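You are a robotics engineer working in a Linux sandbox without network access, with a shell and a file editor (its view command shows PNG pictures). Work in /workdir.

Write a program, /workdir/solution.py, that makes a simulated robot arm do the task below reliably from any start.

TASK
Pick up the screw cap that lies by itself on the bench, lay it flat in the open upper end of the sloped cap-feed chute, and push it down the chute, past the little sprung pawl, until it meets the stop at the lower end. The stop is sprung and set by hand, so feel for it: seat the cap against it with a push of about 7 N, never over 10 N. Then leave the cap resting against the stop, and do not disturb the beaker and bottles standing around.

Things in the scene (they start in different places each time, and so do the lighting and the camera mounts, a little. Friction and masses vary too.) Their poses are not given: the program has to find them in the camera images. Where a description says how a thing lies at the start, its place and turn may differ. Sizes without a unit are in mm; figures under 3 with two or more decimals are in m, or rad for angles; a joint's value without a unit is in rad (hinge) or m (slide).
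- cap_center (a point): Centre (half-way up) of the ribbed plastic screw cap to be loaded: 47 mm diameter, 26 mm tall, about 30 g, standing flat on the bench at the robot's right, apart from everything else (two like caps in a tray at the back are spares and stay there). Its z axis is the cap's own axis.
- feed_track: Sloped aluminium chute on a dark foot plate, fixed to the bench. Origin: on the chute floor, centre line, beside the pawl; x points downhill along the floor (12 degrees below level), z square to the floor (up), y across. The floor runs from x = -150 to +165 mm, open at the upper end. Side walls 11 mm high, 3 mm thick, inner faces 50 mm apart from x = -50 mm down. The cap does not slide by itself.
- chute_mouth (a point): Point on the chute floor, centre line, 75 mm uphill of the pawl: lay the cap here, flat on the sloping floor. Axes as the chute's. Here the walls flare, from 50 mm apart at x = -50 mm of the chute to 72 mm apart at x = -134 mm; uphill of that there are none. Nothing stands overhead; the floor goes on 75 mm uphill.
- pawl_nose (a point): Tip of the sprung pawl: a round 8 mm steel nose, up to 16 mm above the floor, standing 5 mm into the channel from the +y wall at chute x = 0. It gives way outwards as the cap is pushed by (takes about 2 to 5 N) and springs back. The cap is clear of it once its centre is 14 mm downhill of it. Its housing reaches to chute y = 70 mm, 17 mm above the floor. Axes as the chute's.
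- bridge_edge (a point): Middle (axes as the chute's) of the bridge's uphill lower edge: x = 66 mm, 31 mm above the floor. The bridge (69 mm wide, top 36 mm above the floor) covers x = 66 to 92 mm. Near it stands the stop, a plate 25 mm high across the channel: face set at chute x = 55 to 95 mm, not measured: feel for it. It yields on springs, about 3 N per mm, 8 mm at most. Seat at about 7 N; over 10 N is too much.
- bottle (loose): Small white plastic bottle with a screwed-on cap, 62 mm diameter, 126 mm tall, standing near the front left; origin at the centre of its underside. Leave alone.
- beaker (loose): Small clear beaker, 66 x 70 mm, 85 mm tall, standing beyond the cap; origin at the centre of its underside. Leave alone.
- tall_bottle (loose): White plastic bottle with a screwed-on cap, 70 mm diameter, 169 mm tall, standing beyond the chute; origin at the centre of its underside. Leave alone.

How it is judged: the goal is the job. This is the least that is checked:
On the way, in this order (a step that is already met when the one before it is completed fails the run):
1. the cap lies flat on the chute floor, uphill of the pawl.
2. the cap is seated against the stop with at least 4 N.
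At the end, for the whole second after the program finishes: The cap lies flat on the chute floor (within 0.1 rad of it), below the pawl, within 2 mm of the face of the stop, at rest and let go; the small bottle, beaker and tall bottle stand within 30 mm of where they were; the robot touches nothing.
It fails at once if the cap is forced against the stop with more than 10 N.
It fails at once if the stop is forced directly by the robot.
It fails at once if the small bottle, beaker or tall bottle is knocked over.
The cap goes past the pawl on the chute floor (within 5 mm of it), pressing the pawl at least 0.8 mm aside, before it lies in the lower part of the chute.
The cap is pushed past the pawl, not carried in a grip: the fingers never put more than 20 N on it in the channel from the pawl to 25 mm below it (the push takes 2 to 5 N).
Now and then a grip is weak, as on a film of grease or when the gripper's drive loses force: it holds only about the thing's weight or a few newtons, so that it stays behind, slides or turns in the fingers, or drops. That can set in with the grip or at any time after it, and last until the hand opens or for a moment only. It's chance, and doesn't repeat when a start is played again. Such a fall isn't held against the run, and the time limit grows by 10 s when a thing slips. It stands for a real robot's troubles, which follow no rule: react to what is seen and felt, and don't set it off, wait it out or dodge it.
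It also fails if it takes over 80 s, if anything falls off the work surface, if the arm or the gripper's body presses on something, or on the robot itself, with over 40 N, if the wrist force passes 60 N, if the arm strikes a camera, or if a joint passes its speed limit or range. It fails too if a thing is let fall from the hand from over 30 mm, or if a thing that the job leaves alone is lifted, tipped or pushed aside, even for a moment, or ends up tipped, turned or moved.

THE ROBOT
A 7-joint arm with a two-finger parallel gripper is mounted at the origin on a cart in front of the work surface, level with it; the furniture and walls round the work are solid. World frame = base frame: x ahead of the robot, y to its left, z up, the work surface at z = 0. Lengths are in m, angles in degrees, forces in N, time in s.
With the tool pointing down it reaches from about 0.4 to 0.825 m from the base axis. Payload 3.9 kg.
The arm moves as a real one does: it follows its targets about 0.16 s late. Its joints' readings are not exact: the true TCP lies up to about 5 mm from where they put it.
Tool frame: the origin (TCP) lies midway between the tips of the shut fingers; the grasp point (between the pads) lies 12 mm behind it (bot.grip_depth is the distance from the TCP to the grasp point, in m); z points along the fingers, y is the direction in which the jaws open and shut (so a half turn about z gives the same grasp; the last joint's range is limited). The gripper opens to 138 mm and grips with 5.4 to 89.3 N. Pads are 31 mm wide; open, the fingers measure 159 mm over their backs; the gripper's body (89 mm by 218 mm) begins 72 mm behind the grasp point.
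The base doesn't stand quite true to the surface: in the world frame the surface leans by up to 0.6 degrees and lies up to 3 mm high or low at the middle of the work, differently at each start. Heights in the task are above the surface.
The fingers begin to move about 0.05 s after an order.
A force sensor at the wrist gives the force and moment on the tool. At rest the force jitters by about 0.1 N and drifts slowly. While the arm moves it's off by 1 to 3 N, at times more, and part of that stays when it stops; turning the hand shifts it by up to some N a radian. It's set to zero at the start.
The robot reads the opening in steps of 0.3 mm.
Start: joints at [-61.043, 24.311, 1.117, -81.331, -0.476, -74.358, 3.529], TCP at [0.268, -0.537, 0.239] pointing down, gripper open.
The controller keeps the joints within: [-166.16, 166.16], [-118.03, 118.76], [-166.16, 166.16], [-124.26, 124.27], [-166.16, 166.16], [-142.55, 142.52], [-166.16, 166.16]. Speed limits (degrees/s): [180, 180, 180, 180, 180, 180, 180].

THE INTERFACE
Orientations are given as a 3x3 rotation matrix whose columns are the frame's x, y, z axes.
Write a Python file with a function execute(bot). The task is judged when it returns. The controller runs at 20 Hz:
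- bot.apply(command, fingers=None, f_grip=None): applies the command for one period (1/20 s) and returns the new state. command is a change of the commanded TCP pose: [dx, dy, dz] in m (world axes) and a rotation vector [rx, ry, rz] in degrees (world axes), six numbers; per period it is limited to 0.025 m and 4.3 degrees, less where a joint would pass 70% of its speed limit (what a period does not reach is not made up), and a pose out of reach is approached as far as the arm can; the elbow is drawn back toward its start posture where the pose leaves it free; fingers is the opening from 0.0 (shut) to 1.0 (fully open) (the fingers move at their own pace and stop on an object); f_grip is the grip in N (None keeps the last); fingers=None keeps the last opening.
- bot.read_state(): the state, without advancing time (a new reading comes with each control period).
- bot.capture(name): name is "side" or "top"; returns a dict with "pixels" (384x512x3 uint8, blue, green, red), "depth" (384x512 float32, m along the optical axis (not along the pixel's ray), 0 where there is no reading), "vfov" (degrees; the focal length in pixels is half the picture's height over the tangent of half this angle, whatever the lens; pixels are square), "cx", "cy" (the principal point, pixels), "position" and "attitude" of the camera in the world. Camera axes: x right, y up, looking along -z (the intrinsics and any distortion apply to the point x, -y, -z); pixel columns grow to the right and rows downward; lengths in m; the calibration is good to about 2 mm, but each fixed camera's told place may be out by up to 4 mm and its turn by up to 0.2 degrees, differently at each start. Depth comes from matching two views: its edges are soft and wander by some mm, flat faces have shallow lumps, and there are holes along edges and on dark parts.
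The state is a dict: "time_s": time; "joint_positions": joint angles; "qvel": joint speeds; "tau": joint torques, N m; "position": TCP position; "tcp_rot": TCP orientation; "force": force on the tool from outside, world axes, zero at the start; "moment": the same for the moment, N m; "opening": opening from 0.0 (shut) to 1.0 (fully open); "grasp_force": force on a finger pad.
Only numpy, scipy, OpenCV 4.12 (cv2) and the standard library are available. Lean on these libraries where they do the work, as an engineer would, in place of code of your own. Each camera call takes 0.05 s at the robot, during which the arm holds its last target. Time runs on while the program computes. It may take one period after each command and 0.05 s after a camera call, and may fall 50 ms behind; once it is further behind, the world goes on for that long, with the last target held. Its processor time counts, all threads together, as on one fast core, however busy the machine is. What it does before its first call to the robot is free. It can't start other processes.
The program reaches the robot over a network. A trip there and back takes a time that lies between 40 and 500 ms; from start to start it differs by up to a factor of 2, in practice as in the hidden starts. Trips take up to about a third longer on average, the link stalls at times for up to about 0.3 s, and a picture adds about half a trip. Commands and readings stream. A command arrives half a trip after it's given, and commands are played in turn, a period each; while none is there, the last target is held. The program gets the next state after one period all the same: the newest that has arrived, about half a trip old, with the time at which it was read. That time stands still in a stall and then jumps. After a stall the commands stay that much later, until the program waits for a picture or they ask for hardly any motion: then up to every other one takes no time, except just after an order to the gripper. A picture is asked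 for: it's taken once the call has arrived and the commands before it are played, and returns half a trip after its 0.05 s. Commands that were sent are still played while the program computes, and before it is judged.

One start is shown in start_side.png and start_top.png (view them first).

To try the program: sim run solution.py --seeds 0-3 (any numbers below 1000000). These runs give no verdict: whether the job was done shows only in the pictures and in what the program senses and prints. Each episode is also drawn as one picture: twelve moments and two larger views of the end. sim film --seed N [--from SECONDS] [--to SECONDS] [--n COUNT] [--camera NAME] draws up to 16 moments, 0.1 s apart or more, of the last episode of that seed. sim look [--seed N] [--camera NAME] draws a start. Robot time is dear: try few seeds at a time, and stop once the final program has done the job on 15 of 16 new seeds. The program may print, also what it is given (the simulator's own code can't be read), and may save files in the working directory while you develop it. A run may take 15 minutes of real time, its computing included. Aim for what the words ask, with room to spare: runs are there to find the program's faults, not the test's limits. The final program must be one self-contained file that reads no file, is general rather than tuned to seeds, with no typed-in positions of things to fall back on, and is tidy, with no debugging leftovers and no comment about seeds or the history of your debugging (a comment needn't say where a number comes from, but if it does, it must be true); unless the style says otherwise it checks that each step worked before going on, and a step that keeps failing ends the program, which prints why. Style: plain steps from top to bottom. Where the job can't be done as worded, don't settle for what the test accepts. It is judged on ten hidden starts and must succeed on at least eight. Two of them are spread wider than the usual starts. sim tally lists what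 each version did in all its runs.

View /workdir/start_side.png

View /workdir/start_top.png

```bash
cd /workdir; ls -la; sim --help; sim run --help; sim look --help; sim film --help; python3 -c "import matplotlib"; nproc
```

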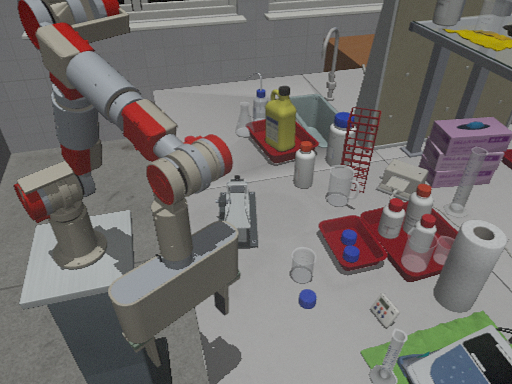

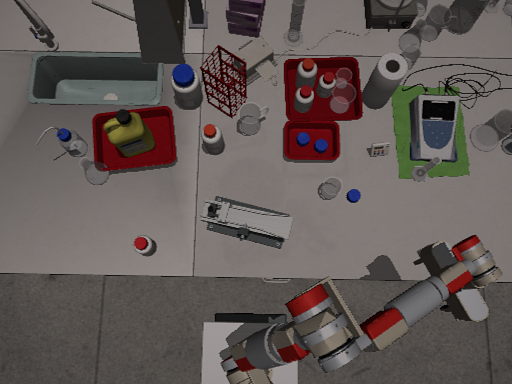

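```text
total 592
drwxr-xr-x  3 agent agent   4096 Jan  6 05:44 .
drwxr-xr-x 23 root  root    4096 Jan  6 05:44 ..
drwxr-xr-x  2 agent agent   4096 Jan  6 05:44 pics
-rw-r--r--  1 agent agent 335123 Jan  1  1970 start_side.png
-rw-r--r--  1 agent agent 254786 Jan  1  1970 start_top.png
usage: sim [-h] {run,look,film,tally} ...

positional arguments:
  {run,look,film,tally}

options:
  -h, --help            show this help message and exit
usage: sim run [-h] [--seeds SEEDS] [--film] program

positional arguments:
  program

options:
  -h, --help     show this help message and exit
  --seeds SEEDS
  --film
usage: sim look [-h] [--seed SEED] [--camera CAMERA]

options:
  -h, --help       show this help message and exit
  --seed SEED
  --camera CAMERA
usage: sim film [-h] [--seed SEED] [--from START] [--to STOP] [--n N]
                [--camera CAMERA]

options:
  -h, --help       show this help message and exit
  --seed SEED
  --from START
  --to STOP
  --n N
  --camera CAMERA
4
Traceback (most recent call last):
  File "<string>", line 1, in <module>
    import matplotlib
ModuleNotFoundError: No module named 'matplotlib'
```

```bash
cd /workdir; mkdir -p dev; cat > dev/cap.py <<'E'
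import pickle, numpy as np, time
def execute(bot):
    s=bot.read_state(); print(s, bot.grip_depth)
    d={'s':s}
    for n in ('top','side'):
        d[n]=[bot.capture(n) for _ in range(3)]
        print(bot.read_state()['time_s'])
    print({k:v for k,v in d['top'][0].items() if k not in('pixels','depth')})
    print({k:v for k,v in d['side'][0].items() if k not in('pixels','depth')})
    import os
    i=0
    while os.path.exists(f'/workdir/dev/d{i}.pkl'): i+=1
    pickle.dump(d,open(f'/workdir/dev/d{i}.pkl','wb'))
E
sim run dev/cap.py --seeds 0-5; ls dev pics
```

```text
seed 0: ran (2.07 s)
  peaks (forces smoothed over 0.04 s; joint_speed as a share of its limit): {'wrist_N': 2.87, 'joint_speed': 0.01}
  printed:
    {'time_s': 0.0, 'joint_positions': array([-60.7916861 ,  24.82782421,   1.49894713, -81.79460612,
            -0.30572698, -74.23589567,   3.33895079]), 'qvel': array([-0.01139345, -1.93548639, -0.34829795,  1.98146578, -0.61617742,
           -0.5812486 , -0.09982366]), 'tau': array([-8.26843154e-01, -2.77749288e+01, -1.03104100e+00,  1.22196161e+01,
           -9.60392951e-01, -1.12337977e-01,  1.57282625e-02]), 'position': array([ 0.27355587, -0.53106411,  0.22962712]), 'tcp_rot': array([[ 0.4589366 , -0.88846546, -0.00251529],
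           [-0.88833979, -0.45891629,  0.01575636],
           [-0.01515329, -0.00499673, -0.9998727 ]]), 'force': array([0., 0., 0.]), 'moment': array([-0.00258834, -0.00167424, -0.00389328]), 'grasp_force': 0.0, 'opening': 0.9994185201337404} 0.0115
    0.3583
    0.75
    {'vfov': 43.51405814244251, 'cx': 250.15120562892665, 'cy': 197.40126121988075, 'position': array([0.21545128, 0.0229125 , 1.66394174]), 'attitude': array([[-0.00148967,  0.97662033, -0.21496629],
           [-0.99998966, -0.00237867, -0.00387693],
           [-0.00429762,  0.21495829,  0.97661377]])}
    {'vfov': 51.06906158615542, 'cx': 252.8554418742751, 'cy': 191.64723738922297, 'position': array([ 0.23788483, -0.97614767,  0.89285021]), 'attitude': array([[ 0.94865927,  0.2104083 , -0.23616506],
           [-0.31568769,  0.58341365, -0.74831129],
           [-0.01966899,  0.78444685,  0.61988408]])}
seed 1: ran (2.28 s)
  peaks (forces smoothed over 0.04 s; joint_speed as a share of its limit): {'wrist_N': 0.17, 'joint_speed': 0.0}
  printed:
    {'time_s': 0.0, 'joint_positions': array([-61.31513524,  24.31577608,   1.4889622 , -81.81721289,
            -0.30404765, -74.40556629,   3.36220073]), 'qvel': array([ 0.0583879 , -0.05911759,  0.25405142,  0.08388441,  0.19731848,
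            0.14547418, -0.03383332]), 'tau': array([ 2.38099125e-01, -4.18517764e+01, -7.32104164e-01,  1.21557208e+01,
           -8.64945000e-01, -8.42395799e-02,  1.81618820e-02]), 'position': array([ 0.26802007, -0.53254761,  0.23482268]), 'tcp_rot': array([[ 4.50341366e-01, -8.92856436e-01,  1.96882901e-04],
           [-8.92805135e-01, -4.50313105e-01,  1.08212429e-02],
           [-9.57315743e-03, -5.04903138e-03, -9.99941429e-01]]), 'force': array([0., 0., 0.]), 'moment': array([ 0.00384192, -0.00879015,  0.00260065]), 'grasp_force': 0.0, 'opening': 0.9994185201337404} 0.0115
    0.45
    0.9417
    {'vfov': 43.51405814244251, 'cx': 250.15120562892665, 'cy': 197.40126121988075, 'position': array([0.2311548 , 0.0216369 , 1.66083724]), 'attitude': array([[-0.019006  ,  0.98210375, -0.1873793 ],
           [-0.99981453, -0.01808594,  0.00661871],
           [ 0.00311133,  0.18747034,  0.98226534]])}
    {'vfov': 51.06906158615542, 'cx': 252.8554418742751, 'cy': 191.64723738922297, 'position': array([ 0.26287946, -0.96545895,  0.9214292 ]), 'attitude': array([[ 0.95467464,  0.20493626, -0.21586446],
           [-0.29722961,  0.61777965, -0.72801295],
           [-0.01583958,  0.75917681,  0.65069169]])}
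seed 2: ran (2.19 s)
  peaks (forces smoothed over 0.04 s; joint_speed as a share of its limit): {'wrist_N': 2.78, 'joint_speed': 0.01}
  printed:
    {'time_s': 0.0, 'joint_positions': array([-60.76179375,  24.8260271 ,   1.50585999, -81.79615426,
            -0.18293309, -74.15874768,   3.6071986 ]), 'qvel': array([ 0.07286913, -1.86248688, -0.08656112,  1.9075775 , -0.2886426 ,
           -0.20640405,  0.54296926]), 'tau': array([-1.71964453e-01, -2.78267923e+01, -1.06691588e+00,  1.21983400e+01,
           -9.47676176e-01, -5.29444442e-02, -9.54098408e-04]), 'position': array([ 0.27471973, -0.53090108,  0.22954453]), 'tcp_rot': array([[ 4.54816736e-01, -8.90585053e-01, -1.89346901e-05],
           [-8.90475577e-01, -4.54761160e-01,  1.56695156e-02],
           [-1.39636472e-02, -7.10989707e-03, -9.99877225e-01]]), 'force': array([0., 0., 0.]), 'moment': array([ 0.00096758,  0.0050479 , -0.00274928]), 'grasp_force': 0.0, 'opening': 0.9994185201337404} 0.0115
    0.4167
    0.8583
    {'vfov': 43.51405814244251, 'cx': 250.15120562892665, 'cy': 197.40126121988075, 'position': array([0.19896705, 0.00247371, 1.68361265]), 'attitude': array([[-0.02504827,  0.97691115, -0.21217254],
           [-0.99958153, -0.02754682, -0.00882775],
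           [-0.0144686 ,  0.21186264,  0.97719235]])}
    {'vfov': 51.06906158615542, 'cx': 252.8554418742751, 'cy': 191.64723738922297, 'position': array([ 0.25818233, -0.97855646,  0.90532269]), 'attitude': array([[ 0.95326544,  0.19603883, -0.22989949],
           [-0.30176203,  0.58001181, -0.75665447],
           [-0.01498924,  0.79066749,  0.61206229]])}
seed 3: ran (2.05 s)
  peaks (forces smoothed over 0.04 s; joint_speed as a share of its limit): {'wrist_N': 0.63, 'joint_speed': 0.01}
  printed:
    {'time_s': 0.0, 'joint_positions': array([-60.85333635,  24.31487416,   1.49922462, -81.81968896,
            -0.30045894, -74.28882016,   3.58388937]), 'qvel': array([-0.27233073,  0.01584097,  0.18057523, -0.06221562,  0.61196382,
            0.07680739,  0.06504719]), 'tau': array([-1.06803609e+00, -4.21626421e+01, -1.14717440e+00,  1.21743208e+01,
           -9.69461157e-01, -1.14001300e-02,  1.50186133e-02]), 'position': array([ 0.27275851, -0.53090811,  0.23480084]), 'tcp_rot': array([[ 0.45420852, -0.89089453,  0.00124711],
           [-0.89086305, -0.45417965,  0.0091588 ],
           [-0.00759311, -0.00527101, -0.99995728]]), 'force': array([0., 0., 0.]), 'moment': array([-0.00255697, -0.00355465, -0.00543567]), 'grasp_force': 0.0, 'opening': 0.9994185201337404} 0.0115
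    0.35
    0.725
    {'vfov': 43.51405814244251, 'cx': 250.15120562892665, 'cy': 197.40126121988075, 'position': array([0.20076075, 0.00877943, 1.67441177]), 'attitude': array([[ 0.0126865 ,  0.97747226, -0.21068233],
           [-0.99991536,  0.01179378, -0.00549327],
           [-0.00288477,  0.21073419,  0.97753915]])}
    {'vfov': 51.06906158615542, 'cx': 252.8554418742751, 'cy': 191.64723738922297, 'position': array([ 0.22840433, -0.9782037 ,  0.90125131]), 'attitude': array([[ 0.95650476,  0.15732038, -0.24566023],
           [-0.29001669,  0.60361157, -0.74265967],
           [ 0.03144786,  0.78160308,  0.62298287]])}
seed 4: ran (2.04 s)
  peaks (forces smoothed over 0.04 s; joint_speed as a share of its limit): {'wrist_N': 3.15, 'joint_speed': 0.02}
  printed:
    {'time_s': 0.0, 'joint_positions': array([-61.31396539,  24.83094723,   1.49149082, -81.78271466,
            -0.32387454, -74.29254386,   3.77399958]), 'qvel': array([ 0.16940642, -2.08179154, -0.34894019,  1.11287378, -0.49398241,
            0.62412413,  0.21143604]), 'tau': array([-4.18523794e-01, -2.80045633e+01, -8.60810645e-01,  1.21297504e+01,
           -8.03334282e-01, -1.54405243e-01, -2.30226396e-03]), 'position': array([ 0.26842478, -0.53340592,  0.22969612]), 'tcp_rot': array([[ 0.44399637, -0.89602322, -0.00309985],
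           [-0.89588569, -0.44398469,  0.01632282],
           [-0.01600191, -0.00447016, -0.99986197]]), 'force': array([0., 0., 0.]), 'moment': array([ 0.01009631, -0.00725159,  0.01084229]), 'grasp_force': 0.0, 'opening': 0.9994185201337404} 0.0115
    0.3417
    0.7167
    {'vfov': 43.51405814244251, 'cx': 250.15120562892665, 'cy': 197.40126121988075, 'position': array([0.22892974, 0.02214928, 1.66062279]), 'attitude': array([[-0.06266566,  0.97562645, -0.21029988],
           [-0.99802718, -0.06206944,  0.00944102],
           [-0.00384229,  0.21047662,  0.97759134]])}
    {'vfov': 51.06906158615542, 'cx': 252.8554418742751, 'cy': 191.64723738922297, 'position': array([ 0.24979191, -0.962376  ,  0.92559768]), 'attitude': array([[ 0.9538666 ,  0.18165132, -0.23904247],
           [-0.29997942,  0.6092152 , -0.7340771 ],
           [ 0.01228224,  0.77191945,  0.63560169]])}
seed 5: ran (2.1 s)
  peaks (forces smoothed over 0.04 s; joint_speed as a share of its limit): {'wrist_N': 0.43, 'joint_speed': 0.0}
  printed:
    {'time_s': 0.0, 'joint_positions': array([-60.77855046,  24.31305728,   1.48772504, -81.82199449,
            -0.30924035, -74.43225936,   3.40673832]), 'qvel': array([-0.1871597 , -0.14236218,  0.08048821,  0.00667413,  0.14806511,
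           -0.16731369, -0.16787289]), 'tau': array([-8.87462695e-01, -4.16854611e+01, -1.64195309e+00,  1.22157666e+01,
           -9.31411795e-01, -2.04272824e-02,  8.19189530e-03]), 'position': array([ 0.27285884, -0.52986433,  0.23482438]), 'tcp_rot': array([[ 4.57996539e-01, -8.88953942e-01, -2.44000187e-04],
           [-8.88896911e-01, -4.57970231e-01,  1.12048954e-02],
           [-1.00723808e-02, -4.91491229e-03, -9.99937193e-01]]), 'force': array([0., 0., 0.]), 'moment': array([-0.00085325,  0.00228389,  0.0036611 ]), 'grasp_force': 0.0, 'opening': 0.9994185201337404} 0.0115
    0.375
    0.775
    {'vfov': 43.51405814244251, 'cx': 250.15120562892665, 'cy': 197.40126121988075, 'position': array([0.19329775, 0.0052947 , 1.68431634]), 'attitude': array([[-0.03169511,  0.97499539, -0.21995322],
           [-0.99942269, -0.03360972, -0.00496701],
           [-0.01223538,  0.21966881,  0.97549778]])}
    {'vfov': 51.06906158615542, 'cx': 252.8554418742751, 'cy': 191.64723738922297, 'position': array([ 0.26747821, -0.98368229,  0.8939825 ]), 'attitude': array([[ 0.96011204,  0.18588719, -0.20887993],
           [-0.27897125,  0.58612315, -0.76068042],
           [-0.01897138,  0.78860992,  0.61460107]])}
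6 run
dev:
cap.py
d0.pkl
d1.pkl
d2.pkl
d3.pkl
d4.pkl
d5.pkl

pics:
```

```bash
cd /workdir; cat > dev/v.py <<'E'
import pickle, numpy as np, cv2
def cloud(c):
    h,w=c['depth'].shape; f=h/2/np.tan(np.radians(c['vfov'])/2)
    u,v=np.meshgrid(np.arange(w),np.arange(h)); d=c['depth']
    P=np.stack([(u-c['cx'])/f*d,-(v-c['cy'])/f*d,-d],-1)
    return P@c['attitude'].T+c['position']
if __name__=='__main__':
  rows=[];rows2=[];full=[]
  for i in range(6):
    d=pickle.load(open(f'dev/d{i}.pkl','rb'))
    full.append(d['top'][0]['pixels'])
    if i<3:
      for n,rr,sl in(('top',rows,np.s_[160:280,170:390]),('side',rows2,np.s_[160:330,180:350])):
        c=d[n][0];P=cloud(c)
        z=cv2.applyColorMap(np.clip((P[...,2]+.01)/.12*255,0,255).astype('u1'),cv2.COLORMAP_TURBO); z[c['depth']==0]=0
        rr.append(cv2.resize(np.hstack([c['pixels'][sl],z[sl]]),None,fx=4 if n=='top' else 3,fy=4 if n=='top' else 3,interpolation=cv2.INTER_NEAREST))
  cv2.imwrite('dev/a.png',np.vstack(rows));cv2.imwrite('dev/b.png',np.vstack(rows2))
  cv2.imwrite('dev/c.png',np.vstack([np.hstack(full[:3]),np.hstack(full[3:])]))
E
python3 dev/v.py
```

View /workdir/dev/a.png

View /workdir/dev/b.png

View /workdir/dev/c.png

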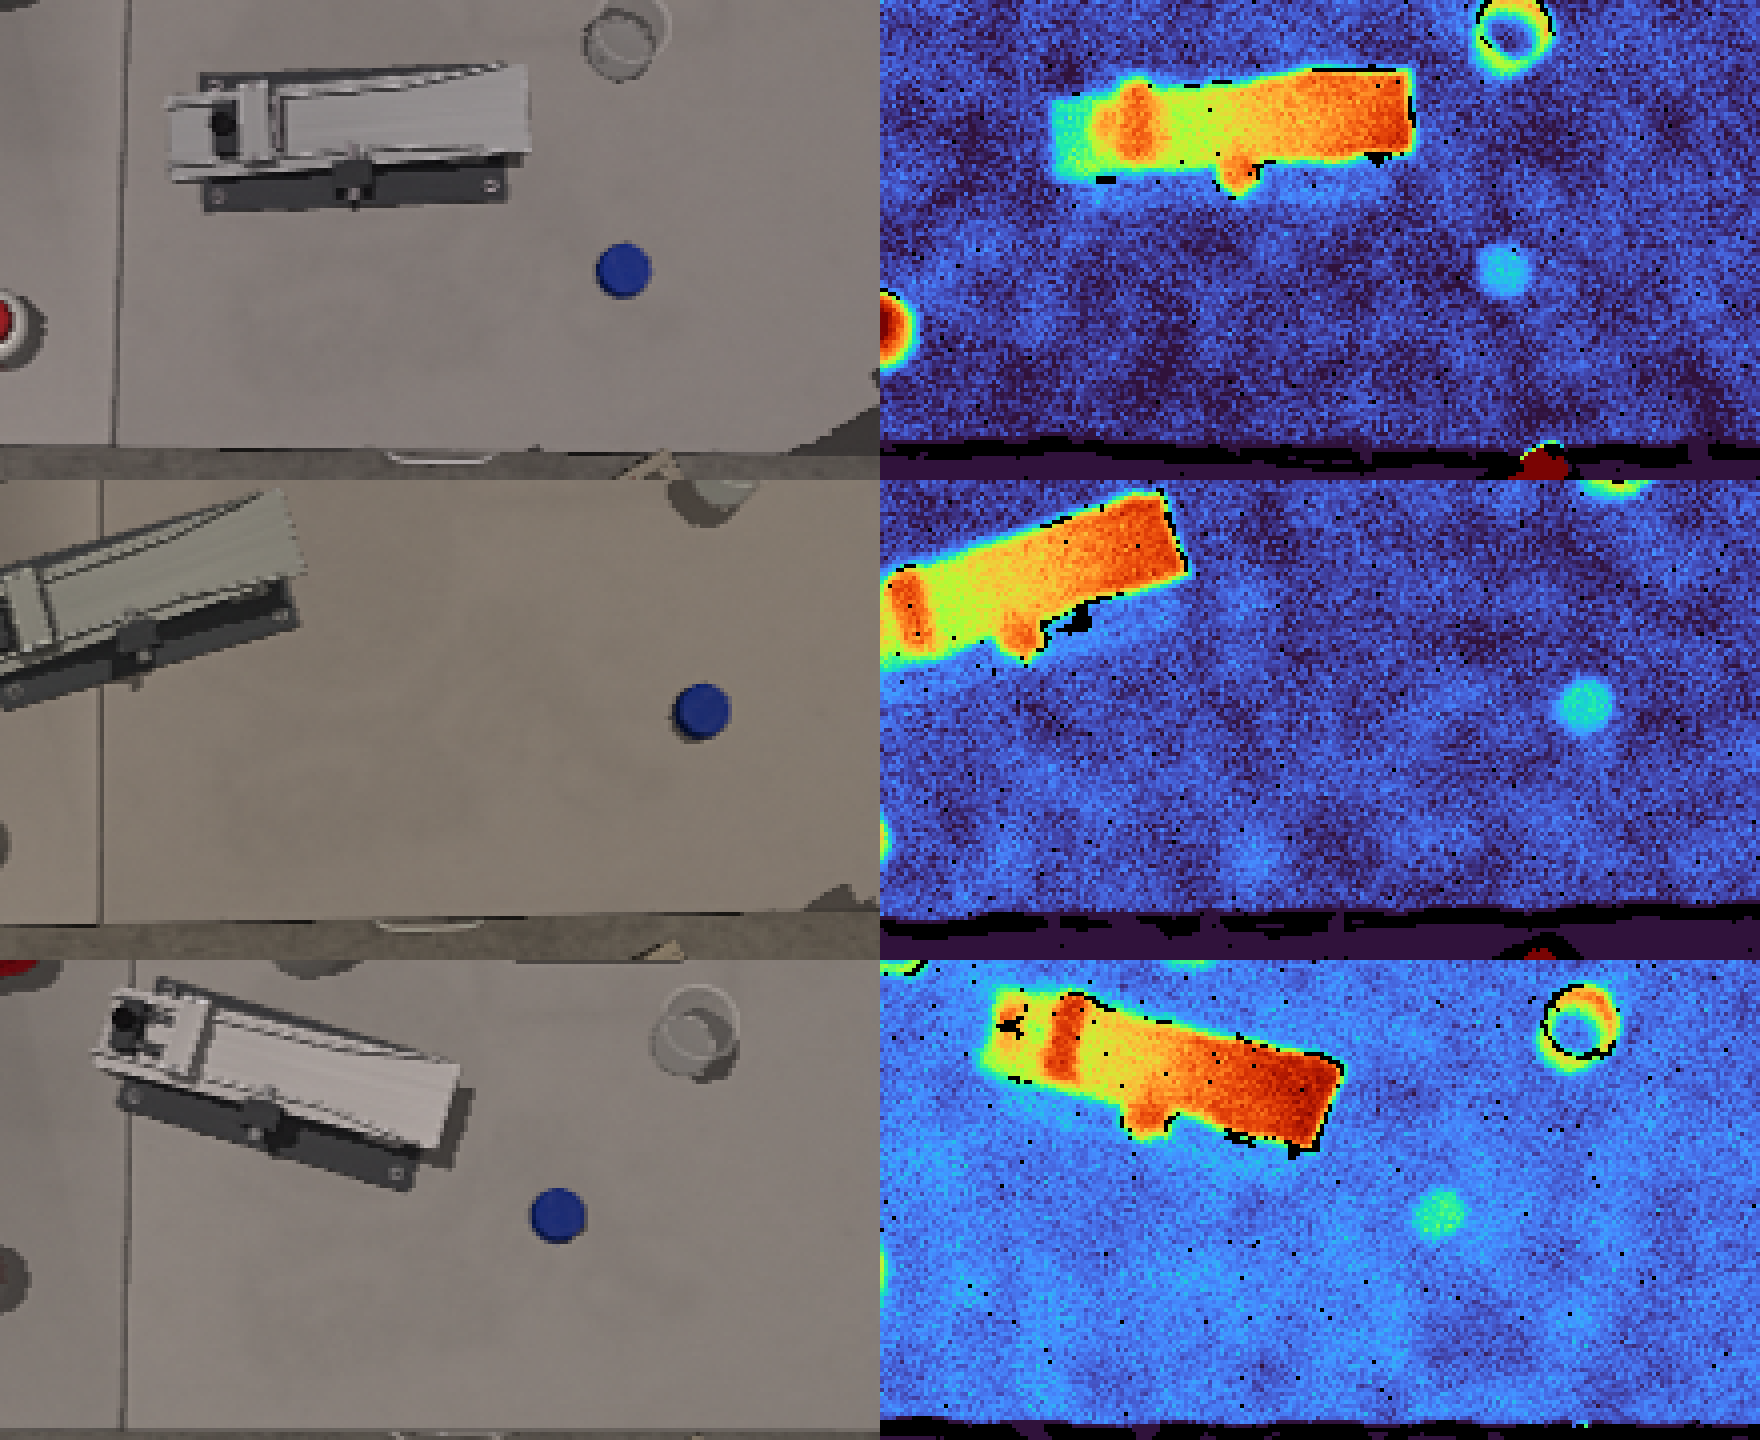

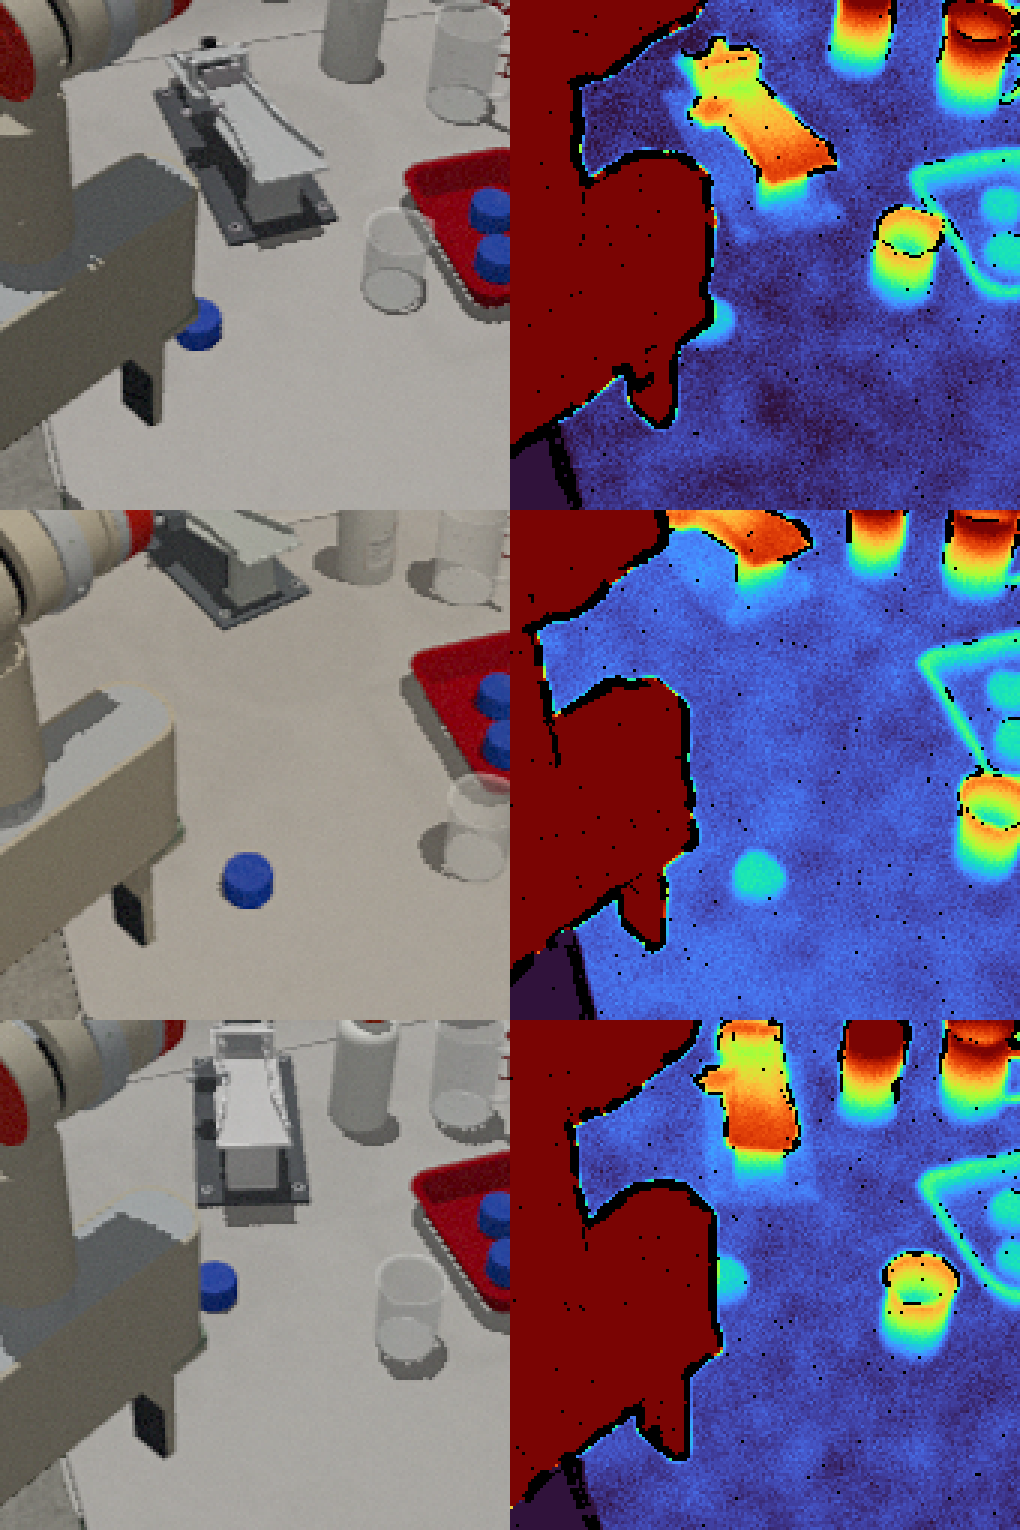

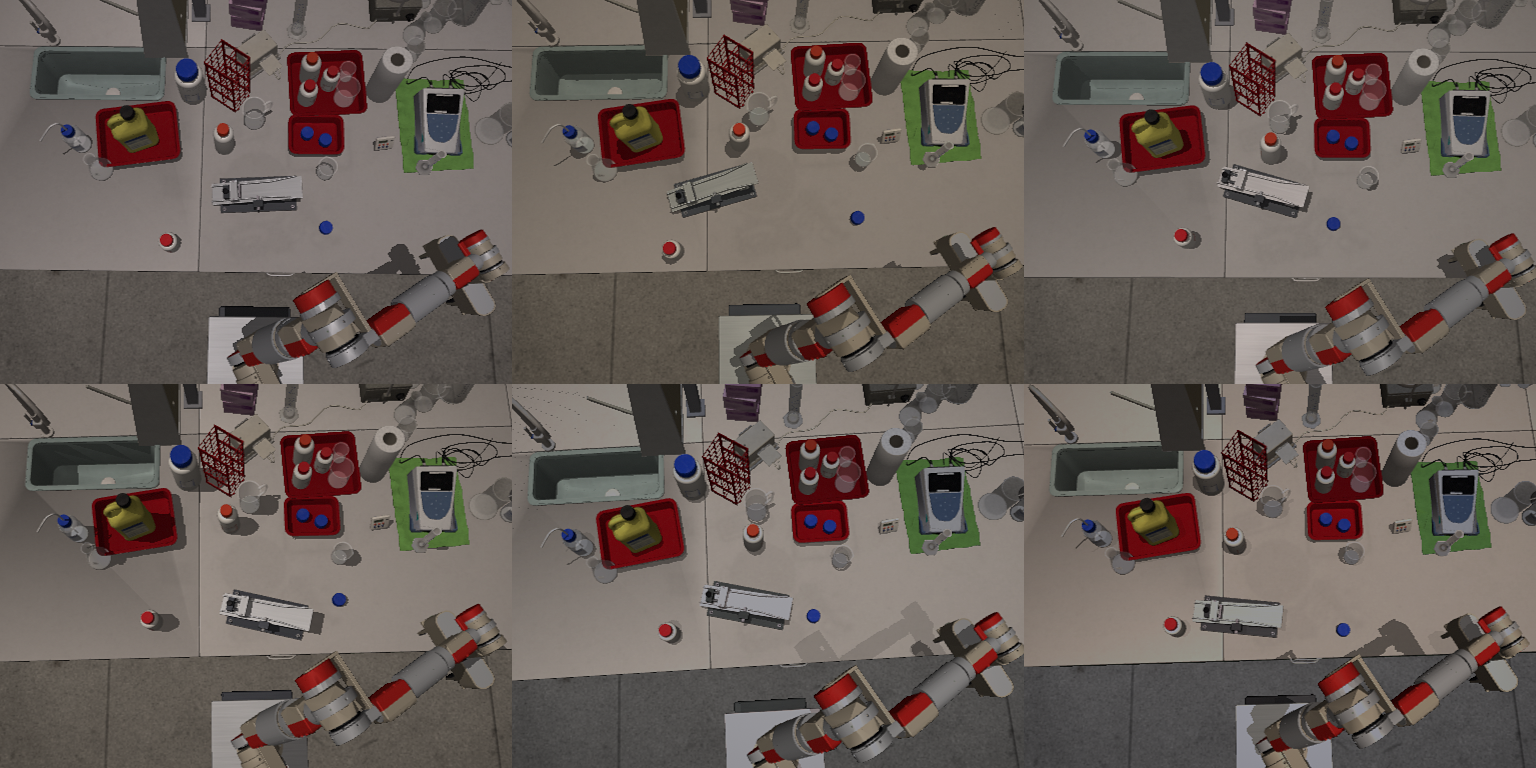

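```bash
cd /workdir; cat > dev/p.py <<'E'
import pickle, numpy as np, cv2,sys
sys.path.insert(0,'dev')
from v import cloud
np.set_printoptions(precision=4,suppress=True)
from scipy.optimize import least_squares
def proj(c,P):
    f=192/np.tan(np.radians(c['vfov'])/2); q=(P-c['position'])@c['attitude']
    return np.stack([c['cx']+f*q[...,0]/-q[...,2],c['cy']-f*q[...,1]/-q[...,2]],-1)
ims=[]
for i in range(6):
    d=pickle.load(open(f'dev/d{i}.pkl','rb'))
    for n in ('top','side'):
        c=dict(d[n][0]); D=np.array([k['depth'] for k in d[n]]); ok=(D>0).all(0)
        c['depth']=D.mean(0)*ok
        P=cloud(c); m=ok&(abs(P[...,2])<.015)&(P[...,0]>.38)&(P[...,0]<.8)&(abs(P[...,1])<.45)
        A=np.c_[P[m][:,0]-.55,P[m][:,1],np.ones(m.sum())]; k=np.linalg.lstsq(A,P[m][:,2],rcond=None)[0]
        for _ in range(3):
            g=abs(A@k-P[m][:,2])<.005; k=np.linalg.lstsq(A[g],P[m][g,2],rcond=None)[0]
        px=c['pixels'].astype(float); b=(px[...,0]>1.6*px[...,2]+10)&ok&(P[...,0]<.65)&(P[...,1]<0)&(P[...,0]>.3)&(P[...,2]<.05)
        print(i,n,'plane',k,'res',(A@k-P[m][:,2])[g].std().round(4),'temporal',(D[0]-D[1])[m].std()/1.41,'pix',(d[n][0]['pixels'].astype(float)-d[n][1]['pixels']).std(),'cap',P[b].mean(0),b.sum())
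        H=P[...,2]-(k[0]*(P[...,0]-.55)+k[1]*P[...,1]+k[2])
        if n=='top':
            mm=(ok&(H>.025)&(H<.13)&(P[...,0]>.3)).astype('u1')
            N,L,st,_=cv2.connectedComponentsWithStats(mm)
            for j in range(1,N):
                Q=P[L==j][:,:2]
                if len(Q)>1000:
                    r=cv2.minAreaRect(Q.astype('f4')); 
                    if .29<max(r[1])<.34 and min(r[1])<.13:
                        e=np.linalg.eigh(np.cov(Q.T))[1][:,1]; e*=np.sign(e[1]); print('   chute',r,np.degrees(np.arctan2(e[1],e[0])))
                        o=Q.mean(0); s=(Q-o)@e; t=(Q-o)@[-e[1],e[0]]
                        print([np.median(H[L==j][(abs(s-x)<.01)&(abs(t)<.015)]).round(4) for x in np.arange(-.12,.05,.03)],s.min(),s.max())
E
python3 dev/p.py; sim look --seed 2 --camera side; ls pics
```

```text
0 top plane [ 0.0098 -0.0005 -0.0022] res 0.0025 temporal 0.0044621984 pix 2.305622601866757 cap [ 0.4552 -0.2448  0.0169] 135
   chute ((0.5693907141685486, -0.009206563234329224), (0.11298508197069168, 0.3153891861438751), 3.4763906002044678) 93.39232770066735
[np.float64(0.0884), np.float64(0.0824), np.float64(0.0769), np.float64(0.0729), np.float64(0.0638), np.float64(0.0564)] -0.15824553215371986 0.15709452175087155
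0 side plane [ 0.0132  0.     -0.0041] res 0.0018 temporal 0.0032587578 pix 3.594288462534583 cap [ 0.4609 -0.2583  0.0141] 120
1 top plane [-0.0054  0.0019 -0.0014] res 0.0024 temporal 0.004380782 pix 0.8832905649021668 cap [ 0.4682 -0.3152  0.0204] 140
   chute ((0.5732012391090393, 0.18059667944908142), (0.11744853109121323, 0.30583518743515015), 17.325693130493164) 106.63605227077913
[np.float64(0.0915), np.float64(0.0833), np.float64(0.076), np.float64(0.0703), np.float64(0.068), np.float64(0.0589)] -0.15078940504715876 0.15556294777005664
1 side plane [-0.0061 -0.0007  0.002 ] res 0.0018 temporal 0.0030305092 pix 3.21452686546827 cap [ 0.4717 -0.3334  0.0239] 251
2 top plane [-0.0008  0.0042  0.0081] res 0.0024 temporal 0.00433328 pix 1.0428686260097308 cap [ 0.4835 -0.1725  0.0294] 138
   chute ((0.6027075052261353, 0.0717865452170372), (0.3108501732349396, 0.11346122622489929), 75.3259506225586) 74.65889673121109
[np.float64(0.0914), np.float64(0.0844), np.float64(0.08), np.float64(0.0728), np.float64(0.0637), np.float64(0.0566)] -0.1489385991052973 0.16181942782165326
2 side plane [-0.0031  0.0082  0.0008] res 0.0017 temporal 0.0031107145 pix 3.4178804468420356 cap [ 0.4853 -0.1811  0.0194] 141
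3 top plane [ 0.0042  0.009  -0.001 ] res 0.0025 temporal 0.0045165485 pix 1.3026604687132113 cap [ 0.4894 -0.2912  0.014 ] 140
   chute ((0.43807268142700195, -0.029463738203048706), (0.31286054849624634, 0.11125922203063965), 78.94647979736328) 76.9692315368539
[np.float64(0.0911), np.float64(0.0836), np.float64(0.0781), np.float64(0.0727), np.float64(0.0678), np.float64(0.0637)] -0.15304267523055104 0.15830767882499264
3 side plane [0.0048 0.0104 0.0006] res 0.0017 temporal 0.0030119263 pix 3.4385868451804806 cap [ 0.4858 -0.2949  0.018 ] 248
4 top plane [-0.0074 -0.0009 -0.0031] res 0.0024 temporal 0.0044424357 pix 1.1420157201281247 cap [ 0.4519 -0.1603  0.0196] 137
   chute ((0.5036859512329102, 0.06740941852331161), (0.3113524913787842, 0.10937591642141342), 76.94474792480469) 76.84894739835012
[np.float64(0.0929), np.float64(0.0833), np.float64(0.0787), np.float64(0.0744), np.float64(0.0645), np.float64(0.0566)] -0.15309037070924125 0.15825966103276987
4 side plane [-0.0083  0.0003  0.0011] res 0.0017 temporal 0.0031104127 pix 3.2294293101693716 cap [ 0.4699 -0.1766  0.0238] 36
5 top plane [-0.0009  0.01   -0.006 ] res 0.0025 temporal 0.0045680627 pix 0.9599078155919288 cap [ 0.3915 -0.2196  0.0124] 135
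   chute ((0.4466245174407959, 0.14215587079524994), (0.31249332427978516, 0.10941699892282486), 84.97432708740234) 82.89041417953979
[np.float64(0.0918), np.float64(0.0836), np.float64(0.0774), np.float64(0.0713), np.float64(0.0659), np.float64(0.0604)] -0.15444416004479564 0.15848877372823042
5 side plane [0.0004 0.0115 0.0038] res 0.0018 temporal 0.0030094085 pix 3.4153835512458715 cap [nan nan nan] 0
picture: /workdir/pics/look_1.png
look_1.png
/workdir/dev/p.py:20: RuntimeWarning: Mean of empty slice.
  print(i,n,'plane',k,'res',(A@k-P[m][:,2])[g].std().round(4),'temporal',(D[0]-D[1])[m].std()/1.41,'pix',(d[n][0]['pixels'].astype(float)-d[n][1]['pixels']).std(),'cap',P[b].mean(0),b.sum())
numpy/_core/_methods.py:136: RuntimeWarning: invalid value encountered in divide
  ret = um.true_divide(
```

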